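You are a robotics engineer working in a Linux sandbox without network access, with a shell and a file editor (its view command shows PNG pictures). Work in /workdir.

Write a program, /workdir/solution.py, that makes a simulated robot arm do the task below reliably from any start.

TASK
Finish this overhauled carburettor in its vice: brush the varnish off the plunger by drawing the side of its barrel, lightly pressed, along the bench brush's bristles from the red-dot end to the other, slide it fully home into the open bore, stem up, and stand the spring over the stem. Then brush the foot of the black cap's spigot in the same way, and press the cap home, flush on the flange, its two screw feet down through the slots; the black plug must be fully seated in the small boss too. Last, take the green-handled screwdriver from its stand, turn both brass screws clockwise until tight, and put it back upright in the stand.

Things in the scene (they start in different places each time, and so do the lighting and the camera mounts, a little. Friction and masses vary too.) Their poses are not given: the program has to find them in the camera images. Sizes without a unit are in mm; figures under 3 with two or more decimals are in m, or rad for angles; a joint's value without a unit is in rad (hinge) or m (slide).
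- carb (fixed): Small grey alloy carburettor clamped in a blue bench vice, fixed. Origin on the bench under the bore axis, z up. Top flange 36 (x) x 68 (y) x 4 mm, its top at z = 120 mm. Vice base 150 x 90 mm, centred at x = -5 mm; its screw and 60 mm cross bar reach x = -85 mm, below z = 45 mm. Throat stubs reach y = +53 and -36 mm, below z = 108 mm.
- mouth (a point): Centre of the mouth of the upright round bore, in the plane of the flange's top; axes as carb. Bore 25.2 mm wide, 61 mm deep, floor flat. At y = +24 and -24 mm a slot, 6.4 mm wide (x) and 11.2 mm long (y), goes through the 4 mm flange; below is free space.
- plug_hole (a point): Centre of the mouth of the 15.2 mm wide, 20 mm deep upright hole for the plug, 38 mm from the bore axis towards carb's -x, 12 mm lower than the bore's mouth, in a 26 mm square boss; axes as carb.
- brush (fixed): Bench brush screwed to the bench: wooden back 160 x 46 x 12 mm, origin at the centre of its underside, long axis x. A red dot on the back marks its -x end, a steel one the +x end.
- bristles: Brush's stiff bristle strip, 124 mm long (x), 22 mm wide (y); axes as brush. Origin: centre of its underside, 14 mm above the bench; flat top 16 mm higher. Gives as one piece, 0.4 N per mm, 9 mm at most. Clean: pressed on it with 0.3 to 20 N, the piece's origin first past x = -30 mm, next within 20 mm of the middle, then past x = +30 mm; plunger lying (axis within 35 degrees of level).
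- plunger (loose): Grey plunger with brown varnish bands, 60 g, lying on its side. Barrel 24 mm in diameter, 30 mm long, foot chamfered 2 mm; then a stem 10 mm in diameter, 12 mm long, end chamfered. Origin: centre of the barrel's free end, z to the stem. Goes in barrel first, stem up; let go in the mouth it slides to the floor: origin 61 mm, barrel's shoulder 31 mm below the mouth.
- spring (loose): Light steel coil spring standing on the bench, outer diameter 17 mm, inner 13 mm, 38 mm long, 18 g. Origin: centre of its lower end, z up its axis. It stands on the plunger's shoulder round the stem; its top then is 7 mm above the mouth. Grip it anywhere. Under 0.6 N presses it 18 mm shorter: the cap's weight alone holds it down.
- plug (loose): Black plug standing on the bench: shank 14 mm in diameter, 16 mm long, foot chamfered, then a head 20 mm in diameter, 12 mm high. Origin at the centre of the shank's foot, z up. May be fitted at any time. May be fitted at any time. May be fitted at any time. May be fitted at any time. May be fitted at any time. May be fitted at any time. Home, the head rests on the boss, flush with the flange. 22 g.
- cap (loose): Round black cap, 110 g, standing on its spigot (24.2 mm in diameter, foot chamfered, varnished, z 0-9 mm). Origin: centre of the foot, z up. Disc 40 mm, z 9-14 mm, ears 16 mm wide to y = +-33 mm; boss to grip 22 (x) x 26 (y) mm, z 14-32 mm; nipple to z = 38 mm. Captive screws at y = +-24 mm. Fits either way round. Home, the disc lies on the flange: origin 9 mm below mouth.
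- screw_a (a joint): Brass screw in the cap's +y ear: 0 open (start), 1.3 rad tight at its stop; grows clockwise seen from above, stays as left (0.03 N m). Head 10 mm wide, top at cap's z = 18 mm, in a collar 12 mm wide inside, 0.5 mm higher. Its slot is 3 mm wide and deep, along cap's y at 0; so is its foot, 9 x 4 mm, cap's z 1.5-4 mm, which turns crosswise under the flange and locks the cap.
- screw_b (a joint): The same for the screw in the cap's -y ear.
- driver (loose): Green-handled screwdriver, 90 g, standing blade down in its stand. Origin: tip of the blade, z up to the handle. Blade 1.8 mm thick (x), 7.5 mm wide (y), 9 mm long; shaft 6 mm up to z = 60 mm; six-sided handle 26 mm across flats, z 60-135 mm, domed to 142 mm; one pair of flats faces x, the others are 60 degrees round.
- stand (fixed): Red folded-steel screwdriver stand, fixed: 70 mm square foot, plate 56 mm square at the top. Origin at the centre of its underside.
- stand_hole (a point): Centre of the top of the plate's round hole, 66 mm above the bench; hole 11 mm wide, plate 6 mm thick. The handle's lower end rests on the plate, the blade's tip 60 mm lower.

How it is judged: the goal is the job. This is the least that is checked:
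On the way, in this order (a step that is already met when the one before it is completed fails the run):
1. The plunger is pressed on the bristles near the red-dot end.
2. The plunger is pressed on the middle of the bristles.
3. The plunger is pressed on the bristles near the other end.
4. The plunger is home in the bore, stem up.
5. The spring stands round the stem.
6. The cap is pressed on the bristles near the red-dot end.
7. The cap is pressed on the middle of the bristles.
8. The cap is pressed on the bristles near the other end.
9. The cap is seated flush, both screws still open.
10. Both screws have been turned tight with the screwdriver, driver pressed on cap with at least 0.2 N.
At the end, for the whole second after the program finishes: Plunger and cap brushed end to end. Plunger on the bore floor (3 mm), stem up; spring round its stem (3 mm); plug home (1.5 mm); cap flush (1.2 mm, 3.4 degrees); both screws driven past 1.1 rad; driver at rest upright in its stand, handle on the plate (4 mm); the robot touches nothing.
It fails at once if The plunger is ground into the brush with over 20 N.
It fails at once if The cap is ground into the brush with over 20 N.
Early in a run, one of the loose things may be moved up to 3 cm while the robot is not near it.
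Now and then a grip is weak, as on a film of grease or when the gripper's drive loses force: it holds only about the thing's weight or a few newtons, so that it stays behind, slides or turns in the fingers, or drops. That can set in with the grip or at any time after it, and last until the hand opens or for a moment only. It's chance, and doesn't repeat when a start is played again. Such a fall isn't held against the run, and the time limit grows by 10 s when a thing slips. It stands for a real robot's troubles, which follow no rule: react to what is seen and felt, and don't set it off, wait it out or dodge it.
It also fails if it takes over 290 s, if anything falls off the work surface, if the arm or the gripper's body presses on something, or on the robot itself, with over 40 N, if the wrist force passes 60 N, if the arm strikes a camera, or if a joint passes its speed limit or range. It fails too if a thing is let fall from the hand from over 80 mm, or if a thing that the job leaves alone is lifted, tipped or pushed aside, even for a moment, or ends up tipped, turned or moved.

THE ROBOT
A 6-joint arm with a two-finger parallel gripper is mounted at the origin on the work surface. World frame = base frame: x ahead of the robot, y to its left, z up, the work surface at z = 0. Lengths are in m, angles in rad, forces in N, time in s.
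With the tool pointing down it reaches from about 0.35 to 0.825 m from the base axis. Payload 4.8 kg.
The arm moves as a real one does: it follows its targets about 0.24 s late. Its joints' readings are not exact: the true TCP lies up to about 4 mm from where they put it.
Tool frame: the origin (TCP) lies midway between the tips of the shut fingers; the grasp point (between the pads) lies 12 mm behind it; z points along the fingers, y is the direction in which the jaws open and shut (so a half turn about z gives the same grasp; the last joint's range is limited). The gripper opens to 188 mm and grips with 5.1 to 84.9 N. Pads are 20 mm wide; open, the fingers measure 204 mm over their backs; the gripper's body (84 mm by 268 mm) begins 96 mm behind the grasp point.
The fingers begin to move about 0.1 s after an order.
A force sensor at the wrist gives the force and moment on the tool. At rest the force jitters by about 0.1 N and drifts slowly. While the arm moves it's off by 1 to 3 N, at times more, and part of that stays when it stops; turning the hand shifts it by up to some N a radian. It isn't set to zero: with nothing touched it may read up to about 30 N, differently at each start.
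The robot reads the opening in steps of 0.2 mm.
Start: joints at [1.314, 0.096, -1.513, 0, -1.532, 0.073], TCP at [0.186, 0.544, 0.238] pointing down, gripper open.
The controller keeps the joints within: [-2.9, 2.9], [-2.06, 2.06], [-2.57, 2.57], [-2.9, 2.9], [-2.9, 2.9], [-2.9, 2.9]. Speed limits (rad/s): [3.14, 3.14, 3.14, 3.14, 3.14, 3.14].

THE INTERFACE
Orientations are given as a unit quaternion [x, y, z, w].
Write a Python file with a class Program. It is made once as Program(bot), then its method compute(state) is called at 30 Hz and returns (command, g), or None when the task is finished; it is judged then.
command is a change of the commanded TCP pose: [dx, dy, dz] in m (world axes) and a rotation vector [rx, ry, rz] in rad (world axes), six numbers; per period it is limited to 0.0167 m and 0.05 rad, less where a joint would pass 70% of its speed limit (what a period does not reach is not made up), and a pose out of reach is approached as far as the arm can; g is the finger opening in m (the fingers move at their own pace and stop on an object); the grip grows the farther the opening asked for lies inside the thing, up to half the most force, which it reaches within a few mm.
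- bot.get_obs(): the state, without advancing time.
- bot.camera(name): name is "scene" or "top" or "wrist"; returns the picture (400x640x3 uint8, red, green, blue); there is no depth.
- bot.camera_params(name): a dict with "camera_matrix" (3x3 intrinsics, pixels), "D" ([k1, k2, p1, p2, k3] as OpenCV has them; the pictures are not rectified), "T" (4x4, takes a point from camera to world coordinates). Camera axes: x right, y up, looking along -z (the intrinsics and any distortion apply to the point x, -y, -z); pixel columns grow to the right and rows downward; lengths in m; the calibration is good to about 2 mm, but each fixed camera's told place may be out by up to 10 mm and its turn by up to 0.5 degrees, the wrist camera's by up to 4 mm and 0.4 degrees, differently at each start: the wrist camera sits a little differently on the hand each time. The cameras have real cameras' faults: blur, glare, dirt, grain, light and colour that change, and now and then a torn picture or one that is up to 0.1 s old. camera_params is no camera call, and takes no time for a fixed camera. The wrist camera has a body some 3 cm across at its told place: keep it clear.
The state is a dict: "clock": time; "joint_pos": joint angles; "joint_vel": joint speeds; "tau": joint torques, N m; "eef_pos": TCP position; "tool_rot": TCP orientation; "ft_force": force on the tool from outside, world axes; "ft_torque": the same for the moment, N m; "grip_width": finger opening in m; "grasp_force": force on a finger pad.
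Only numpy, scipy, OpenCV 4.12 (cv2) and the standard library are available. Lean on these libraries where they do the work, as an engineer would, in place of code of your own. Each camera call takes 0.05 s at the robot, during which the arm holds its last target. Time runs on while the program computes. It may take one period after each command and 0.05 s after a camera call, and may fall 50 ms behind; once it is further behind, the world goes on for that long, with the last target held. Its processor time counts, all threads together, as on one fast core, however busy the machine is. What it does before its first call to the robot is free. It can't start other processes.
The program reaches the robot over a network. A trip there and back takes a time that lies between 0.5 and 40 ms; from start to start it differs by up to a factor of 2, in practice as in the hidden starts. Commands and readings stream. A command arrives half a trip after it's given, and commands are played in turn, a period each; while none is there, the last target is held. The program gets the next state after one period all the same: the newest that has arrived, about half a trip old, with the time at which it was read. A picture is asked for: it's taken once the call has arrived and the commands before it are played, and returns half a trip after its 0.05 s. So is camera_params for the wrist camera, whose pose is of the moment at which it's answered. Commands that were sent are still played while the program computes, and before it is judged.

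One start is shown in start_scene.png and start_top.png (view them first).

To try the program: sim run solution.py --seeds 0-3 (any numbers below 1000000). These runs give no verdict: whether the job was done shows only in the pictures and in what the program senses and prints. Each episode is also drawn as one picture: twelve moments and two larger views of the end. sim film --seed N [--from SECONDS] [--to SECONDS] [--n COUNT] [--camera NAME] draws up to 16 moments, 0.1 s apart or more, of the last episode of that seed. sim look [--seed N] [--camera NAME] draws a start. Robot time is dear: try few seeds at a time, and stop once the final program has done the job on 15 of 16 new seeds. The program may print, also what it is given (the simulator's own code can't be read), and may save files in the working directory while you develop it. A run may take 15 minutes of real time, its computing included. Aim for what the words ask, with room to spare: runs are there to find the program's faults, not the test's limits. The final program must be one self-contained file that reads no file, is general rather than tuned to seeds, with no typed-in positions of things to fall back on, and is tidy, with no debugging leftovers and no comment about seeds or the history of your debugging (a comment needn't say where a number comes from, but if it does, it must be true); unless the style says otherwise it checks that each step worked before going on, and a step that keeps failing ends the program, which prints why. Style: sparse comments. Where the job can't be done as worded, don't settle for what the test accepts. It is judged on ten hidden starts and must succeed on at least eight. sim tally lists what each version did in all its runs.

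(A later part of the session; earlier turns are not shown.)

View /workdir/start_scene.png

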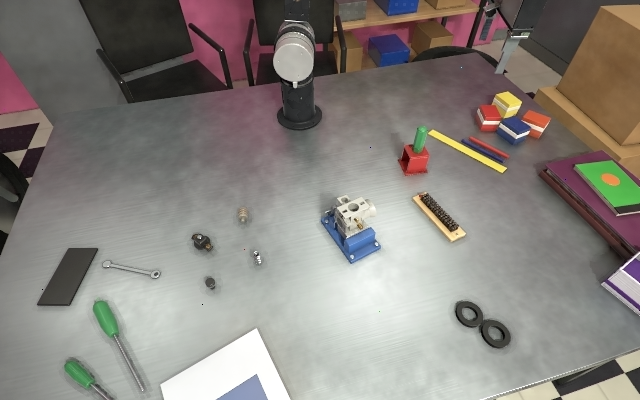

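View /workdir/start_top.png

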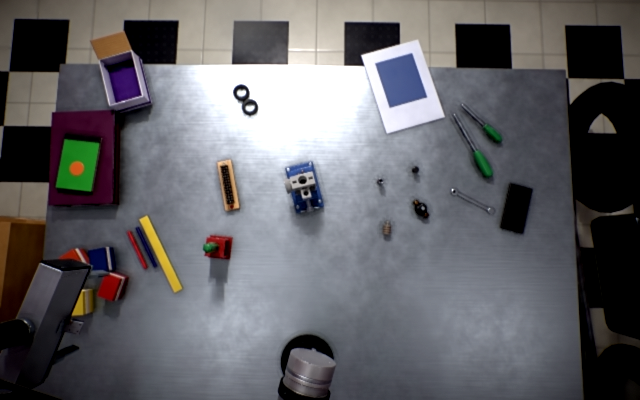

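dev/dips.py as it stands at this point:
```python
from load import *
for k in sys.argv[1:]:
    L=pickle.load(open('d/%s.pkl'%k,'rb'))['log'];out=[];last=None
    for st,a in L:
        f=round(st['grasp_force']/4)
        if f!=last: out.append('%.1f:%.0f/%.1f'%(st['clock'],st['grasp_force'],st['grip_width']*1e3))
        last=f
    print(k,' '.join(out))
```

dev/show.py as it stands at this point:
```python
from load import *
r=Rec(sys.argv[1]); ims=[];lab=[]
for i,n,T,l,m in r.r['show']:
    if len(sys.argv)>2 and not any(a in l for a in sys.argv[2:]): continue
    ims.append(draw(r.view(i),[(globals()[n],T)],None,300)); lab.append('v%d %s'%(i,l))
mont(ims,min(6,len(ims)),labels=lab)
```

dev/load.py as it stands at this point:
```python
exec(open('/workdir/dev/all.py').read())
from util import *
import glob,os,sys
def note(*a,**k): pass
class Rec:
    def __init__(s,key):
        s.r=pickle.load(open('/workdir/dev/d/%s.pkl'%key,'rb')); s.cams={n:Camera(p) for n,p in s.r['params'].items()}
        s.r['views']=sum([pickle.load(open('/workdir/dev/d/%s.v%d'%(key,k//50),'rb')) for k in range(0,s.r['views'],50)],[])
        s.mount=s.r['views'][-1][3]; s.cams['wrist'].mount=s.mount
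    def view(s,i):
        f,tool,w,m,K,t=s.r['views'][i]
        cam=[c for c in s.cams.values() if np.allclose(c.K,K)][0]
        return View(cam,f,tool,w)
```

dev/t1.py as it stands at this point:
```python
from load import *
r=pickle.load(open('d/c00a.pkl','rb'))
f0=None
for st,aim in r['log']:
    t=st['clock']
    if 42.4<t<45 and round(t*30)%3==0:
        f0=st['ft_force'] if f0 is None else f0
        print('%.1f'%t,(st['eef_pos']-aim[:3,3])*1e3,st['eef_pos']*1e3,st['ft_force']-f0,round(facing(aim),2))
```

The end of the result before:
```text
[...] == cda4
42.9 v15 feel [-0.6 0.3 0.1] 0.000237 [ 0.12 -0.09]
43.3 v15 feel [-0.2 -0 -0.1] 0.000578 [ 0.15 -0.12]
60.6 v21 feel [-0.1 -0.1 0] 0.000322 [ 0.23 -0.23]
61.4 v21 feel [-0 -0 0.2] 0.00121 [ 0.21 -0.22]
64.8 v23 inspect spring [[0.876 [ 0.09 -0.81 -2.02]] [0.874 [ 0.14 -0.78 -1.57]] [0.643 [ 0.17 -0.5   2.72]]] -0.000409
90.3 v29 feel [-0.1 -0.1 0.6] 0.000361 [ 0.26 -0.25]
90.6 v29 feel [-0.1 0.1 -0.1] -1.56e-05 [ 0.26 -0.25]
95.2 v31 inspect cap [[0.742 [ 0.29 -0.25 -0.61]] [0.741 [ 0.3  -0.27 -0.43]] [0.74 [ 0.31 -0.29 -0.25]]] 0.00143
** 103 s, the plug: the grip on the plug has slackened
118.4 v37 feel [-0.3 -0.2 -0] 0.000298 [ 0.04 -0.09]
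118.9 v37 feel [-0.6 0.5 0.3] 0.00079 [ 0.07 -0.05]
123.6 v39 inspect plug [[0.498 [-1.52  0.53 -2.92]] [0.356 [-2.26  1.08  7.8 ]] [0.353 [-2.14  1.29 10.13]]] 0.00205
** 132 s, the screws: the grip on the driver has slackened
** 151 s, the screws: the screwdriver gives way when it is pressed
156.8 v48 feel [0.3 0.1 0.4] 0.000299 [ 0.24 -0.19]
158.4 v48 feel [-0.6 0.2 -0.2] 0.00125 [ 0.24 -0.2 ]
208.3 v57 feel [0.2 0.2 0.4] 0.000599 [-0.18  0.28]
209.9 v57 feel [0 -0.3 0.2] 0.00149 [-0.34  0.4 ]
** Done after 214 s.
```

```bash
cd /workdir/dev && for k in 72b9 3e87 cda4 c00a; do echo == $k; awk '/first driver/{p=1} p' d/$k.txt | grep -v feel | head -50| cut -c1-200; done; python3 dips.py 72b9 3e87 cda4; python3 show.py 72b9 "140 hold" "163 hold" "208 hold" "231 hold" "133 hold" "134 hold" "135 hold"
```

View /workdir/dev/a.png

```text
== 72b9
127.5 v40 first driver [[0.886 <[361.5 318.6   8.5] y0.333 z1.00>]]
129.1 v41 second driver 0.816 <[361.52 318.73   8.5 ] y0.358 z1.00>
132.8 v41 grip driver 0.0257 42.4 [-0.06  0.   -0.06]
133.9 v42 hold driver 0.639 0.675 1.76 [-0.   -0.   -2.25] 7.71e-05 42.4
136.1 v43 blade [0.72 0.485 0.144]
139.5 v44 hold driver 0.543 0.805 2.08 [ 0.    0.   -2.66] 9.4e-06 42.4
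** 140 s, the screws: the driver has moved in the fingers
143.3 v45 hold driver 0.769 0.759 0.0736 [-0.01 -0.01 -0.09] 9.09e-05 42.5
148.4 v45 seat 8.24 False
148.4 v45 insert driver (0, 0) -0.00271 [ 0.31 -0.14]
151.0 v46 first driver [[0.899 <[361.72 318.41   8.5 ] y0.070 z1.00>]]
152.4 v47 second driver 0.824 <[361.75 318.46   8.5 ] y0.083 z1.00>
156.2 v47 grip driver 0.0257 42.4 [-0.1   0.   -0.07]
157.3 v48 hold driver 0.631 0.764 2.01 [-0.01 -0.01 -2.59] 0.000129 42.4
159.3 v49 blade [0.763 0.482 0.127]
162.7 v50 hold driver 0.529 0.765 2.15 [ 0.    0.   -2.76] 1.56e-05 42.4
** 163 s, the screws: the driver has moved in the fingers
166.5 v51 hold driver 0.801 0.785 0.0237 [-0.   -0.    0.03] 2.8e-05 42.4
171.6 v51 seat 8.23 False
171.6 v51 insert driver (0, 0) -0.00284 [ 0.31 -0.14]
174.3 v52 first driver [[0.876 <[361.58 318.73   8.5 ] y0.073 z1.00>]]
175.7 v53 second driver 0.829 <[361.59 318.81   8.5 ] y0.084 z1.00>
179.4 v53 grip driver 0.0257 42.4 [-0.09  0.   -0.08]
180.6 v54 hold driver 0.615 0.721 1.89 [-0.01 -0.   -2.42] 0.000109 42.4
182.6 v55 blade [0.805 0.483 0.149]
186.0 v56 hold driver 0.566 0.777 1.95 [ 0.   0.  -2.5] 1.31e-05 42.4
186.0 v56 screw 0.929 [-0.2   0.69  0.  ] -0.0126
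189.9 v56 slot 0 5.62 0.00279 [0.1  0.12]
192.9 v56 turn [[0.3 0.37 0.15] [0.6 0.37 0.17] [0.9 0.16 0.2] [1.2 -0.46 0.2] [1.5 0.36 0.21] [1.76 0.51 0.19] [1.93 0.09 0.2] [2.09 0.21 0.21] [2.26 0.47 0.22]]
195.2 v57 screw 0.922 [-0.81  0.25  0.  ] 1.18
197.7 v58 hold driver 0.483 0.68 2.02 [-0.01 -0.01 -2.6 ] 0.000151 42.5
197.7 v58 screw 0.882 [-1.07  0.22 -0.  ] 1.27
200.5 v58 slot 0 5.63 0.00278 [ 0.1 -0.2]
202.2 v58 turn [[0.3 -0.37 0.16] [0.57 -0.02 0.16] [0.74 -0.43 0.19] [0.91 -0.25 0.21] [1.07 -0.37 0.23]]
204.4 v59 screw 0.931 [-0.91  0.06  0.  ] 1.34
207.8 v60 hold driver 0.498 0.764 2.08 [ 0.    0.   -2.66] 3.87e-05 42.4
** 208 s, the screws: the driver has moved in the fingers
211.7 v61 hold driver 0.755 0.768 0.11 [-0.01 -0.01 -0.13] 0.000104 42.4
216.8 v61 seat 8.19 False
216.8 v61 insert driver (0, 0) -0.00272 [0.21 0.17]
219.4 v62 first driver [[0.894 <[361.49 318.87   8.5 ] y0.089 z1.00>]]
220.8 v63 second driver 0.828 <[361.55 318.93   8.5 ] y0.101 z1.00>
224.6 v63 grip driver 0.0257 42.4 [-0.15  0.   -0.04]
225.8 v64 hold driver 0.621 0.741 2.03 [-0.02 -0.01 -2.61] 0.000186 42.4
227.8 v65 blade [0.802 0.551 0.187]
231.2 v66 hold driver 0.489 0.745 1.96 [ 0.    0.   -2.51] 3.36e-06 42.4
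** 231 s, the screws: the driver has moved in the fingers
235.2 v67 hold driver 0.772 0.789 0.14 [-0.01 -0.01 -0.17] 0.000132 42.4
240.3 v67 seat 8.85 False
240.3 v67 insert driver (0, 0) -0.00256 [0.19 0.19]
== 3e87
116.0 v38 first driver [[0.834 <[385.16 312.19   8.17] y0.017 z1.00>]]
117.5 v39 second driver 0.76 <[385.03 312.27   8.17] y0.022 z1.00>
121.2 v39 grip driver 0.0257 42.4 [-0.13  0.   -0.09]
122.4 v40 hold driver 0.504 0.75 2.47 [ 0.01  0.   -3.23] 2.77e-05 42.4
** 123 s, the screws: the driver has moved in the fingers
127.3 v41 first driver [[0.858 <[385.83 311.76   8.17] y1.068 z1.00>]]
128.7 v42 second driver 0.732 <[385.74 311.99   8.17] y1.107 z1.00>
132.5 v42 grip driver 0.0257 42.4 [-0.13  0.   -0.09]
133.6 v43 hold driver 0.628 0.722 2.15 [ 0.01 -0.   -2.82] 2.7e-05 42.4
135.6 v44 blade [0.412 0.26 0.438]
138.6 v45 hold driver 0.398 0.592 2.31 [ 0.01  0.   -3.02] 4.42e-05 42.4
138.6 v45 screw 0.94 [-0.19  0.61  0.  ] 0.0126
141.8 v45 slot 0 5.7 0.000441 [0.17 0.03]
145.1 v45 slot 0.9 7.11 0.000235 [ 1.84 -0.17]
148.8 v45 slot -0.9 5.35 0.000458 [-0.01  0.43]
152.6 v46 hold driver 0.534 0.648 1.42 [ 0.02 -0.01 -1.84] 0.00014 42.4
152.6 v46 screw 0.923 [-1.64  0.07  0.  ] 0.0198
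155.5 v46 slot 0 5.32 0.000341 [0.3  0.03]
158.8 v46 slot 0.9 6.06 0.000313 [ 1.53 -0.32]
161.4 v46 slot -0.9 6.07 0.000384 [0.07 0.27]
** 162 s, the screws: the blade does not find the slot
165.2 v47 hold driver 0.805 0.66 1.72 [ 0.03 -0.02 -2.23] 0.00027 42.4
170.3 v47 seat 10.3 True
170.3 v47 insert driver (0, 0) -8.75e-05 [ 0.2  -0.11]
173.3 v48 first driver [[0.906 <[385.11 313.23   8.17] y0.827 z1.00>]]
174.7 v49 second driver 0.844 <[385.05 313.13   8.17] y0.836 z1.00>
178.4 v49 grip driver 0.0257 42.4 [0.23 0.   0.47]
179.6 v50 hold driver 0.839 0.844 0.559 [-0.    0.   -0.69] 1.77e-05 42.4
181.6 v51 blade [0.147 0.867 0.487]
185.4 v52 hold driver 0.498 0.568 1.97 [ 0.    0.   -2.46] 3.11e-06 42.4
185.4 v52 screw 0.885 [-1.78  0.77  0.  ] 0.0768
188.3 v52 slot 0 5.47 0.00297 [ 0.13 -0.12]
191.3 v52 turn [[0.3 -0.57 0.17] [0.6 -0.35 0.18] [0.9 1.63 0.2] [1.2 2.75 0.19] [1.5 3.57 0.19] [1.76 3.96 0.19] [1.93 4.81 0.2] [2.09 4.83 0.22] [2.26 5.08 0.24]]
193.6 v53 screw 0.955 [-1.55  0.05  0.  ] 1.14
196.3 v54 hold driver 0.576 0.759 1.96 [ 0.    0.   -2.45] 7.89e-06 42.4
196.3 v54 screw 0.943 [-1.32 -0.08  0.  ] 1.25
199.9 v54 slot 0 5.56 0.00296 [ 0.16 -0.03]
201.7 v54 turn [[0.06 0.13 0.14] [0.36 -0.62 0.15] [0.62 0.89 0.16] [0.79 2.43 0.19] [0.95 2.64 0.22] [1.12 2.16 0.24]]
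203.9 v55 screw 0.94 [-0.71 -0.49  0.  ] 1.18
207.2 v56 hold driver 0.465 0.565 1.6 [ 0.    0.   -1.99] 8.16e-06 42.4
207.2 v56 screw 0.923 [-1.31 -0.56  0.  ] 0.027
210.1 v56 slot 0 6.43 0.00308 [ 0.09 -0.3 ]
213.1 v56 turn [[0.3 -0.61 0.16] [0.6 0.46 0.18] [0.9 0.12 0.19] [1.2 -0.39 0.19] [1.5 -0.12 0.19] [1.76 0.1 0.21] [1.93 2.7 0.19] [2.09 2.63 0.22] [2.26 2.74 0.22]]
215.4 v57 screw 0.951 [-1.42 -0.57  0.  ] 1.35
218.7 v58 hold driver 0.618 0.803 1.97 [ 0.    0.   -2.46] 1.19e-05 42.4
223.8 v58 seat 10.7 True
223.8 v58 insert driver (0, 0) -1.77e-06 [ 0.22 -0.1 ]
226.0 v59 back 0.778 <[386.71 312.34   8.17] y0.083 z1.00>
** Done after 226 s.
== cda4
125.6 v40 first driver [[0.85 <[386.13 319.8    7.85] y0.215 z1.00>]]
127.1 v41 second driver 0.72 <[385.87 319.9    7.85] y0.321 z1.00>
130.9 v41 grip driver 0.0264 42.4 [-0.08  0.   -0.07]
132.1 v42 hold driver 0.509 0.678 1.83 [ 0.01  0.   -2.26] 6.05e-05 23.9
** 132 s, the screws: the grip on the driver has slackened
137.1 v43 first driver [[0.885 <[386.67 319.85   7.85] y0.317 z1.00>]]
138.6 v44 second driver 0.779 <[386.51 319.91   7.85] y0.315 z1.00>
142.3 v44 grip driver 0.0257 42.4 [-0.09  0.   -0.08]
143.5 v45 hold driver 0.676 0.739 0.967 [-0.01 -0.01 -1.19] 9.08e-05 42.4
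145.5 v46 blade [0.679 0.507 0.234]
148.7 v47 hold driver 0.591 0.67 1.95 [-0.   -0.   -2.39] 2.51e-05 42.4
148.7 v47 screw 0.956 [ 0.26 -0.2   0.  ] -0.00241
151.2 v47 slot 0 -0.452 0.0019 [-0.22 -0.24]
** 151 s, the screws: the screwdriver gives way when it is pressed
154.7 v48 hold driver 0.728 0.708 1.51 [ 0.    0.   -1.84] 2.26e-05 42.4
159.7 v48 seat 10.2 True
159.7 v48 insert driver (0, 0) -5.05e-05 [ 0.35 -0.16]
162.4 v49 first driver [[0.855 <[386.6  319.68   7.85] y0.001 z1.00>]]
163.8 v50 second driver 0.762 <[386.52 320.07   7.85] y0.053 z1.00>
167.5 v50 grip driver 0.0257 42.4 [-0.12  0.   -0.07]
168.7 v51 hold driver 0.653 0.766 1.4 [-0.01 -0.01 -1.72] 0.000129 42.4
170.6 v52 blade [0.615 0.376 0.365]
173.8 v53 hold driver 0.565 0.662 1.75 [ 0.    0.   -2.15] 1.8e-05 42.4
173.8 v53 screw 0.962 [ 0.36 -0.17  0.  ] -0.0171
176.3 v53 slot 0 5.48 0.000309 [ 0.24 -0.24]
178.4 v53 slot 0.9 7.18 0.000228 [ 2.63 -0.12]
183.6 v53 slot -0.9 5.04 0.00283 [-1.61  0.4 ]
186.6 v53 turn [[0.3 0.54 0.15] [0.6 0.13 0.18] [0.9 -0.27 0.19] [1.2 0.01 0.2] [1.5 0.33 0.2] [1.76 -0.62 0.19] [1.93 -0.54 0.18] [2.09 -0.37 0.21] [2.26 -0.18 0.22]]
188.8 v54 screw 0.941 [-1.1  -0.11  0.  ] 1.27
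192.2 v55 hold driver 0.495 0.691 1.79 [ 0.   0.  -2.2] 1.57e-05 42.4
192.2 v55 screw 0.942 [-0.8  -0.18 -0.  ] -0.0143
197.5 v55 slot 0 5.73 0.00291 [-0.19  0.21]
200.5 v55 turn [[0.3 0.22 0.15] [0.6 0.51 0.18] [0.9 -0.1 0.19] [1.2 -0.95 0.2] [1.5 0.97 0.2] [1.76 0.69 0.18] [1.93 1.32 0.19] [2.09 1.92 0.21] [2.26 1.5 0.23]]
202.7 v56 screw 0.947 [-1.05 -0.35  0.  ] 1.33
206.2 v57 hold driver 0.667 0.836 1.84 [ 0.01  0.   -2.25] 3.53e-05 42.4
211.3 v57 seat 9.87 True
211.3 v57 insert driver (0, 0) -6.7e-05 [-0.26  0.41]
213.5 v58 back 0.776 <[386.35 320.98   7.85] y0.373 z1.00>
** Done after 214 s.
== c00a
117.7 v38 first driver [[0.892 <[341.75 287.2    7.65] y-0.103 z1.00>]]
119.3 v39 second driver 0.784 <[341.8  287.26   7.65] y-0.117 z1.00>
123.0 v39 grip driver 0.0257 42.4 [-0.16  0.   -0.06]
124.2 v40 hold driver 0.721 0.744 0.195 [-0.01 -0.01 -0.26] 9.81e-05 42.4
126.1 v41 blade [0.762 0.363 0.168]
129.5 v42 hold driver 0.64 0.632 0.893 [ 0.    0.   -1.15] 1.6e-05 42.4
129.5 v42 screw 0.937 [ 0.41 -0.21  0.  ] 0.11
134.3 v42 slot 0 6.11 0.00276 [-0.07 -0.13]
137.3 v42 turn [[0.3 -0.1 0.16] [0.6 -0.6 0.18] [0.9 0.42 0.2] [1.2 0.54 0.19] [1.5 0.13 0.2] [1.76 0.33 0.19] [1.93 -0.31 0.19] [2.09 -0.47 0.2] [2.26 0.19 0.22]]
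139.5 v43 screw 0.922 [-0.04  0.2   0.  ] 1.27
142.9 v44 hold driver 0.637 0.643 0.907 [ 0.01  0.   -1.17] 3.62e-05 42.4
142.9 v44 screw 0.908 [-0.86  0.08 -0.  ] 0.0642
145.7 v44 slot 0 5.8 0.00271 [-0.07 -0.22]
148.7 v44 turn [[0.3 1.69 0.15] [0.6 1.82 0.18] [0.9 1.52 0.19] [1.2 1.57 0.19] [1.5 2.18 0.21] [1.76 1.8 0.19] [1.93 2.14 0.19] [2.09 2.48 0.21] [2.26 1.55 0.22]]
151.0 v45 screw 0.904 [-1.15  0.37 -0.  ] 1.35
154.6 v46 hold driver 0.725 0.774 0.92 [-0.   -0.   -1.19] 6.39e-05 42.4
159.6 v46 seat 10.9 True
159.6 v46 insert driver (0, 0) -8.46e-05 [0.09 0.13]
161.8 v47 back 0.765 <[342.36 287.91   7.65] y0.963 z1.00>
** Done after 162 s.
72b9 0.0:0/188.2 24.6:22/23.4 24.6:42/23.2 29.4:0/24.9 36.7:17/23.4 36.7:42/22.8 55.3:0/24.5 65.9:2/16.2 66.0:42/15.6 73.0:0/17.3 83.5:11/21.7 83.5:42/21.7 103.6:0/23.4 113.2:21/19.4 113.3:42/18.8 122.3:0/20.5 132.6:10/26.0 132.6:42/25.7 148.5:0/27.4 156.0:12/26.0 156.0:42/25.7 171.8:0/27.4 179.2:11/26.0 179.3:42/25.7 216.9:0/27.4 224.4:11/26.0 224.4:42/25.7 240.4:0/27.4 247.9:12/26.0 247.9:42/25.7 263.9:0/27.4 271.3:11/26.0 271.4:42/25.7 287.4:0/27.4
3e87 0.0:0/188.2 24.2:19/23.4 24.3:42/23.0 43.2:0/24.7 53.8:12/16.2 53.9:42/15.6 61.6:0/17.5 71.7:11/21.7 71.7:42/21.7 92.4:0/23.4 101.8:21/19.4 101.9:42/18.8 110.9:0/20.5 121.0:13/26.0 121.0:42/25.7 124.8:0/27.4 132.3:20/26.0 132.3:42/25.7 170.5:0/27.4 178.2:14/26.0 178.3:42/25.7 223.9:0/27.4
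cda4 0.0:0/188.2 24.2:19/23.4 24.3:42/22.8 43.4:0/24.5 54.0:8/16.2 54.0:42/15.6 61.6:0/17.3 72.3:11/21.7 72.3:42/21.7 92.1:0/23.4 102.8:22/19.4 102.8:42/18.8 103.0:32/19.0 103.0:19/19.2 103.1:17/19.2 104.5:0/21.1 110.8:22/19.4 110.9:42/18.8 120.4:0/20.5 130.7:44/26.4 134.6:0/27.4 142.1:10/26.0 142.1:42/25.7 159.9:0/27.4 167.3:10/26.0 167.4:42/25.7 211.4:0/27.4
```

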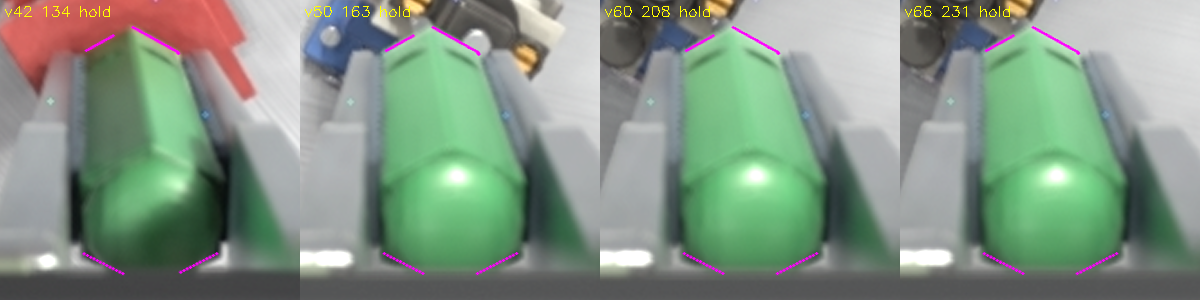

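```bash
cd /workdir/dev && for k in 27b1 c071 cf83 c00a 6b24 46ed 7014; do echo $k $(grep "hold driver" d/$k.txt | sed 's/.*\[\(.*\)\].*/\1/' | awk '{print $3}'); done; grep -h "blade " d/*.txt | grep -v '\*\*'; cat > t1.py <<'E'
from load import *
r=pickle.load(open('d/cda4.pkl','rb'))
f0=None
for st,aim in r['log']:
    t=st['clock']
    if 174.5<t<184 and round(t*30)%4==0:
        if f0 is None: f0=st['ft_force'];p0=aim[:3,3].copy()
        print('%.1f'%t,((aim[:3,3]-p0)*1e3).round(2),((st['eef_pos']-p0)*1e3).round(2),(st['ft_force']-f0).round(1),round(facing(aim),2))
E
python3 t1.py; python3 show.py 3e87 "blade" "139 screw" "153 screw"
```

View /workdir/dev/a.png

```text
27b1 -2.47 -0.96 -0.49 -2.43
c071 -1.66 -2.1 -1.47 -2.19
cf83 -0.75 -2.32 -2.64 -1.58
c00a -0.26 -1.15 -1.17 -1.19
6b24 2.73 2.7 -0.05 2.73 -0.1 3.76 0.05 3.81 3.76 3.79 -0.25 2.62 0.02 2.71 -0.02 3.74 3.77 2.71 -0.22 2.84 3.32
46ed 2.46 3.97 0.13 0.03 0.13 0.06 3.85 0.05 2.69 -0.16 -0.27 4.05 2.81 3.82 0.05 0.03 2.8 3.92 -0.06 3.72 3.81 3.96 3.79
7014 0.68 -1.02 0.51 -4.31 -0.08 -0.51 0.25 -4.34 0.04 -0.08 0.5 0.21 0.14 -0.27 0.11 -4.39 0.07 0.46 0.75 0.32 0.52 0.25 0.33 -0.12
127.2 v44 blade [0.135 0.317 0.466]
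153.5 v50 blade [0.171 0.253 0.573]
135.1 v44 blade [0.594 0.115 0.44]
135.6 v44 blade [0.412 0.26 0.438]
181.6 v51 blade [0.147 0.867 0.487]
125.0 v41 blade [0.617 0.367 0.181]
178.1 v52 blade [0.333 0.256 0.636]
219.4 v58 blade [0.468 0.166 0.77]
269.6 v69 blade [0.42 0.247 0.554]
140.7 v45 blade [0.641 0.477 0.213]
175.4 v53 blade [0.613 0.386 0.283]
198.7 v59 blade [0.703 0.44 0.332]
151.9 v48 blade [0.901 0.495 0.16]
205.5 v59 blade [0.182 0.848 0.625]
255.1 v70 blade [0.243 0.849 0.606]
143.1 v45 blade [0.706 0.371 0.332]
194.4 v56 blade [0.394 0.218 0.757]
246.2 v67 blade [0.466 0.198 0.645]
136.1 v43 blade [0.72 0.485 0.144]
159.3 v49 blade [0.763 0.482 0.127]
182.6 v55 blade [0.805 0.483 0.149]
227.8 v65 blade [0.802 0.551 0.187]
251.2 v71 blade [0.761 0.431 0.153]
274.7 v77 blade [0.779 0.539 0.201]
126.1 v41 blade [0.475 0.251 0.684]
126.1 v41 blade [0.762 0.363 0.168]
155.7 v49 blade [0.214 0.441 0.486]
145.5 v46 blade [0.679 0.507 0.234]
170.6 v52 blade [0.615 0.376 0.365]
138.3 v44 blade [0.862 0.475 0.141]
125.2 v41 blade [0.799 0.43 0.226]
174.5 [0. 0. 0.] [ 0.02  0.06 14.17] [0. 0. 0.] 0.33
174.7 [ 0.12 -0.1  -5.72] [ 0.07 -0.09  6.42] [-0.1 -0.  -0.6] 0.33
174.8 [ 0.14 -0.12 -6.65] [ 0.12 -0.25 -0.59] [ 1.1 -0.1 -1.4] 0.33
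174.9 [ 0.14 -0.12 -6.65] [ 0.24 -0.28 -4.37] [-0.4 -0.3 -1. ] 0.33
175.1 [ 0.14 -0.12 -6.65] [ 0.37 -0.31 -5.8 ] [-0.4 -0.4 -0.2] 0.33
175.2 [ 0.14 -0.12 -6.65] [ 0.41 -0.32 -6.33] [-0.3 -0.5 -0.5] 0.33
175.3 [ 0.14 -0.12 -7.23] [ 0.4  -0.31 -6.56] [-0.2 -0.4 -0.4] 0.33
175.5 [ 0.14 -0.12 -8.39] [ 0.41 -0.32 -6.9 ] [-0.2 -0.4 -0.1] 0.33
175.6 [ 0.14 -0.12 -9.55] [ 0.38 -0.32 -7.74] [-0.2 -0.4 -0.1] 0.33
175.7 [  0.14  -0.12 -10.72] [ 0.37 -0.32 -8.79] [-0.1 -0.5  0.2] 0.33
175.9 [  0.14  -0.12 -11.88] [ 0.4  -0.34 -9.2 ] [-0.4 -0.2  3.3] 0.33
176.0 [ 0.14 -0.12 -9.82] [ 0.38 -0.35 -9.46] [-0.2  0.   5.1] 0.33
176.1 [ 0.14 -0.12 -9.82] [ 0.38 -0.36 -9.47] [-0.3  0.   5.3] 0.33
176.3 [ 0.14 -0.12 -9.82] [ 0.39 -0.36 -9.47] [-0.2 -0.1  5.1] 0.33
176.4 [ 0.2  -0.13 -9.62] [ 0.36 -0.35 -9.68] [0.3 0.2 3.8] 0.33
176.5 [ 0.66 -0.22 -7.98] [ -0.6   -0.35 -11.45] [-0.3 -0.6  0.2] 0.33
176.7 [ 1.01 -0.29 -6.72] [ -0.16  -0.3  -11.47] [-0.7 -0.4 -0.2] 0.33
176.8 [ 1.03 -0.29 -6.65] [ -0.19  -0.36 -10.73] [-0.9 -0.2 -0. ] 0.33
176.9 [ 1.03 -0.29 -6.65] [-0.06 -0.64 -8.73] [-0.3 -0.3 -0.5] 0.33
177.1 [ 1.03 -0.29 -6.65] [ 0.95 -0.53 -7.61] [ 0.2 -0.6 -0.5] 0.33
177.2 [ 1.03 -0.29 -6.65] [ 1.18 -0.49 -7.16] [-0.2 -0.  -0.4] 0.33
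177.3 [ 1.03 -0.29 -7.52] [ 1.22 -0.49 -6.94] [-0.3 -0.3 -0.4] 0.33
177.5 [ 1.03 -0.29 -8.68] [ 1.23 -0.46 -6.94] [-0.4 -0.3 -0.3] 0.33
177.6 [ 1.03 -0.29 -9.84] [ 1.24 -0.47 -6.94] [-0.1 -0.2 -0.5] 0.33
177.7 [  1.03  -0.29 -11.01] [ 1.98 -0.32 -7.06] [-0.5 -0.3  0.3] 0.33
177.9 [  1.03  -0.29 -12.17] [ 2.78 -0.14 -8.24] [-0.4 -0.5  0.2] 0.33
178.0 [ 1.03 -0.29 -9.65] [ 2.73 -0.21 -9.2 ] [-0.3 -0.1  6.1] 0.33
178.1 [ 1.03 -0.29 -9.65] [ 2.77 -0.22 -9.39] [-0.4  0.   6.7] 0.33
178.3 [ 1.03 -0.29 -9.65] [ 2.78 -0.23 -9.39] [-0.4 -0.6  7.2] 0.33
178.4 [ 1.03 -0.29 -9.65] [ 2.78 -0.24 -9.38] [-0.4 -0.1  6.9] 0.33
178.5 [ 0.77 -0.24 -9.21] [ 2.77 -0.23 -9.4 ] [-0.4 -0.7  6.7] 0.33
178.7 [-0.27 -0.04 -7.45] [ 2.78 -0.24 -9.39] [-0.4  0.1  6.7] 0.33
178.8 [-0.73  0.05 -6.66] [ 2.69 -0.25 -9.37] [ 0.1 -0.   6.3] 0.33
178.9 [-0.74  0.05 -6.65] [ 2.54 -0.28 -9.36] [ 0.8 -0.2  6.1] 0.33
179.1 [-0.74  0.05 -6.65] [ 2.36 -0.29 -9.36] [ 1.1 -0.   6. ] 0.33
179.2 [-0.74  0.05 -6.65] [ 2.22 -0.29 -9.37] [ 1.  -0.1  6.7] 0.33
179.3 [-0.74  0.05 -6.65] [ 2.19 -0.3  -9.36] [0.8 0.3 6.3] 0.33
179.5 [-0.74  0.05 -6.65] [ 2.17 -0.32 -9.37] [1.1 0.2 6.4] 0.33
179.6 [-0.74  0.05 -6.65] [ 2.16 -0.32 -9.37] [0.9 0.4 6. ] 0.33
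179.7 [-0.74  0.05 -6.65] [ 2.18 -0.31 -9.35] [1.  0.2 6.4] 0.33
179.9 [-0.74  0.05 -6.65] [ 2.18 -0.31 -9.35] [1.  0.1 6.3] 0.33
180.0 [-0.74  0.05 -6.65] [ 2.17 -0.31 -9.36] [1.  0.2 6.2] 0.33
180.1 [-0.74  0.05 -6.65] [ 2.17 -0.31 -9.36] [1.2 0.3 6. ] 0.33
180.3 [-0.74  0.05 -6.65] [ 2.17 -0.31 -9.35] [1.1 0.3 6.1] 0.33
180.4 [-0.74  0.05 -6.65] [ 1.11 -0.56 -9.16] [ 0.6 -0.4  3.9] 0.33
180.5 [-0.74  0.05 -6.65] [-0.98 -0.91 -8.32] [-0.3 -0.7 -0.4] 0.33
180.7 [-0.74  0.05 -6.65] [-1.38 -0.95 -6.82] [-0.2 -0.7 -0.3] 0.33
180.8 [-0.74  0.05 -6.65] [-1.57 -0.92 -5.93] [-0.4 -0.7 -0.4] 0.33
180.9 [-0.74  0.05 -6.65] [-1.74 -0.35 -5.53] [-0.3 -0.1 -0.6] 0.33
181.1 [-0.74  0.05 -6.65] [-1.83  0.   -5.36] [-0.1 -0.6 -0.4] 0.33
181.2 [-0.74  0.05 -6.65] [-1.88  0.16 -5.29] [-0.2 -0.4 -0.2] 0.33
181.3 [-0.74  0.05 -6.65] [-1.9   0.18 -5.3 ] [-0.3 -0.4 -0.4] 0.33
181.5 [-0.74  0.05 -6.65] [-1.89  0.18 -5.29] [-0.2 -0.3 -0.1] 0.33
181.6 [-0.74  0.05 -6.65] [-2.12  0.15 -5.58] [-0.1 -0.6 -0.2] 0.33
181.7 [-0.74  0.05 -6.65] [-2.11  0.14 -5.58] [-0.3 -0.5 -0.2] 0.33
181.9 [-0.74  0.05 -6.65] [-2.12  0.15 -5.57] [-0.4 -0.4 -0.2] 0.33
182.0 [-0.74  0.05 -6.65] [-1.83  0.19 -5.58] [-0.5 -0.5 -0.3] 0.33
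182.1 [-0.74  0.05 -6.65] [-1.7   0.23 -5.59] [-0.7 -0.3 -0.4] 0.33
182.3 [-0.74  0.05 -7.23] [-1.64  0.24 -5.59] [-0.6 -0.3 -0.1] 0.33
182.4 [-0.74  0.05 -8.39] [-1.42  0.29 -5.6 ] [-0.7 -0.2 -0.2] 0.33
182.5 [-0.74  0.05 -9.55] [-1.04  0.36 -5.78] [-0.4 -0.4 -0.3] 0.33
182.7 [ -0.74   0.05 -10.72] [-1.18  0.32 -7.07] [ 0.2 -0.7  0.2] 0.33
182.8 [ -0.74   0.05 -11.88] [-1.38  0.28 -8.86] [-0.3 -0.2 -0. ] 0.33
182.9 [ -0.74   0.05 -13.04] [ -1.45   0.29 -10.26] [-0.5 -0.3 -0.2] 0.33
183.1 [ -0.74   0.05 -14.2 ] [ -1.46   0.27 -11.5 ] [-0.7 -0.2  0.1] 0.33
183.2 [ -0.74   0.05 -12.48] [ -1.44   0.26 -11.92] [-0.8 -0.1  4. ] 0.33
183.3 [ -0.74   0.05 -12.48] [ -1.46   0.25 -11.98] [-0.9  0.2  4.9] 0.33
183.5 [ -0.74   0.05 -12.48] [ -1.46   0.27 -11.99] [-0.7  0.4  4.7] 0.33
183.6 [ -0.74   0.05 -12.48] [ -1.47   0.28 -11.98] [-0.8 -0.   4.8] 0.33
183.7 [ -0.74   0.04 -12.48] [ -1.46   0.27 -11.98] [-0.4 -0.1  4.8] 0.21
183.9 [ -0.73   0.02 -12.48] [ -1.55   0.29 -11.97] [-1.1  0.1  4.2] 0.09
```

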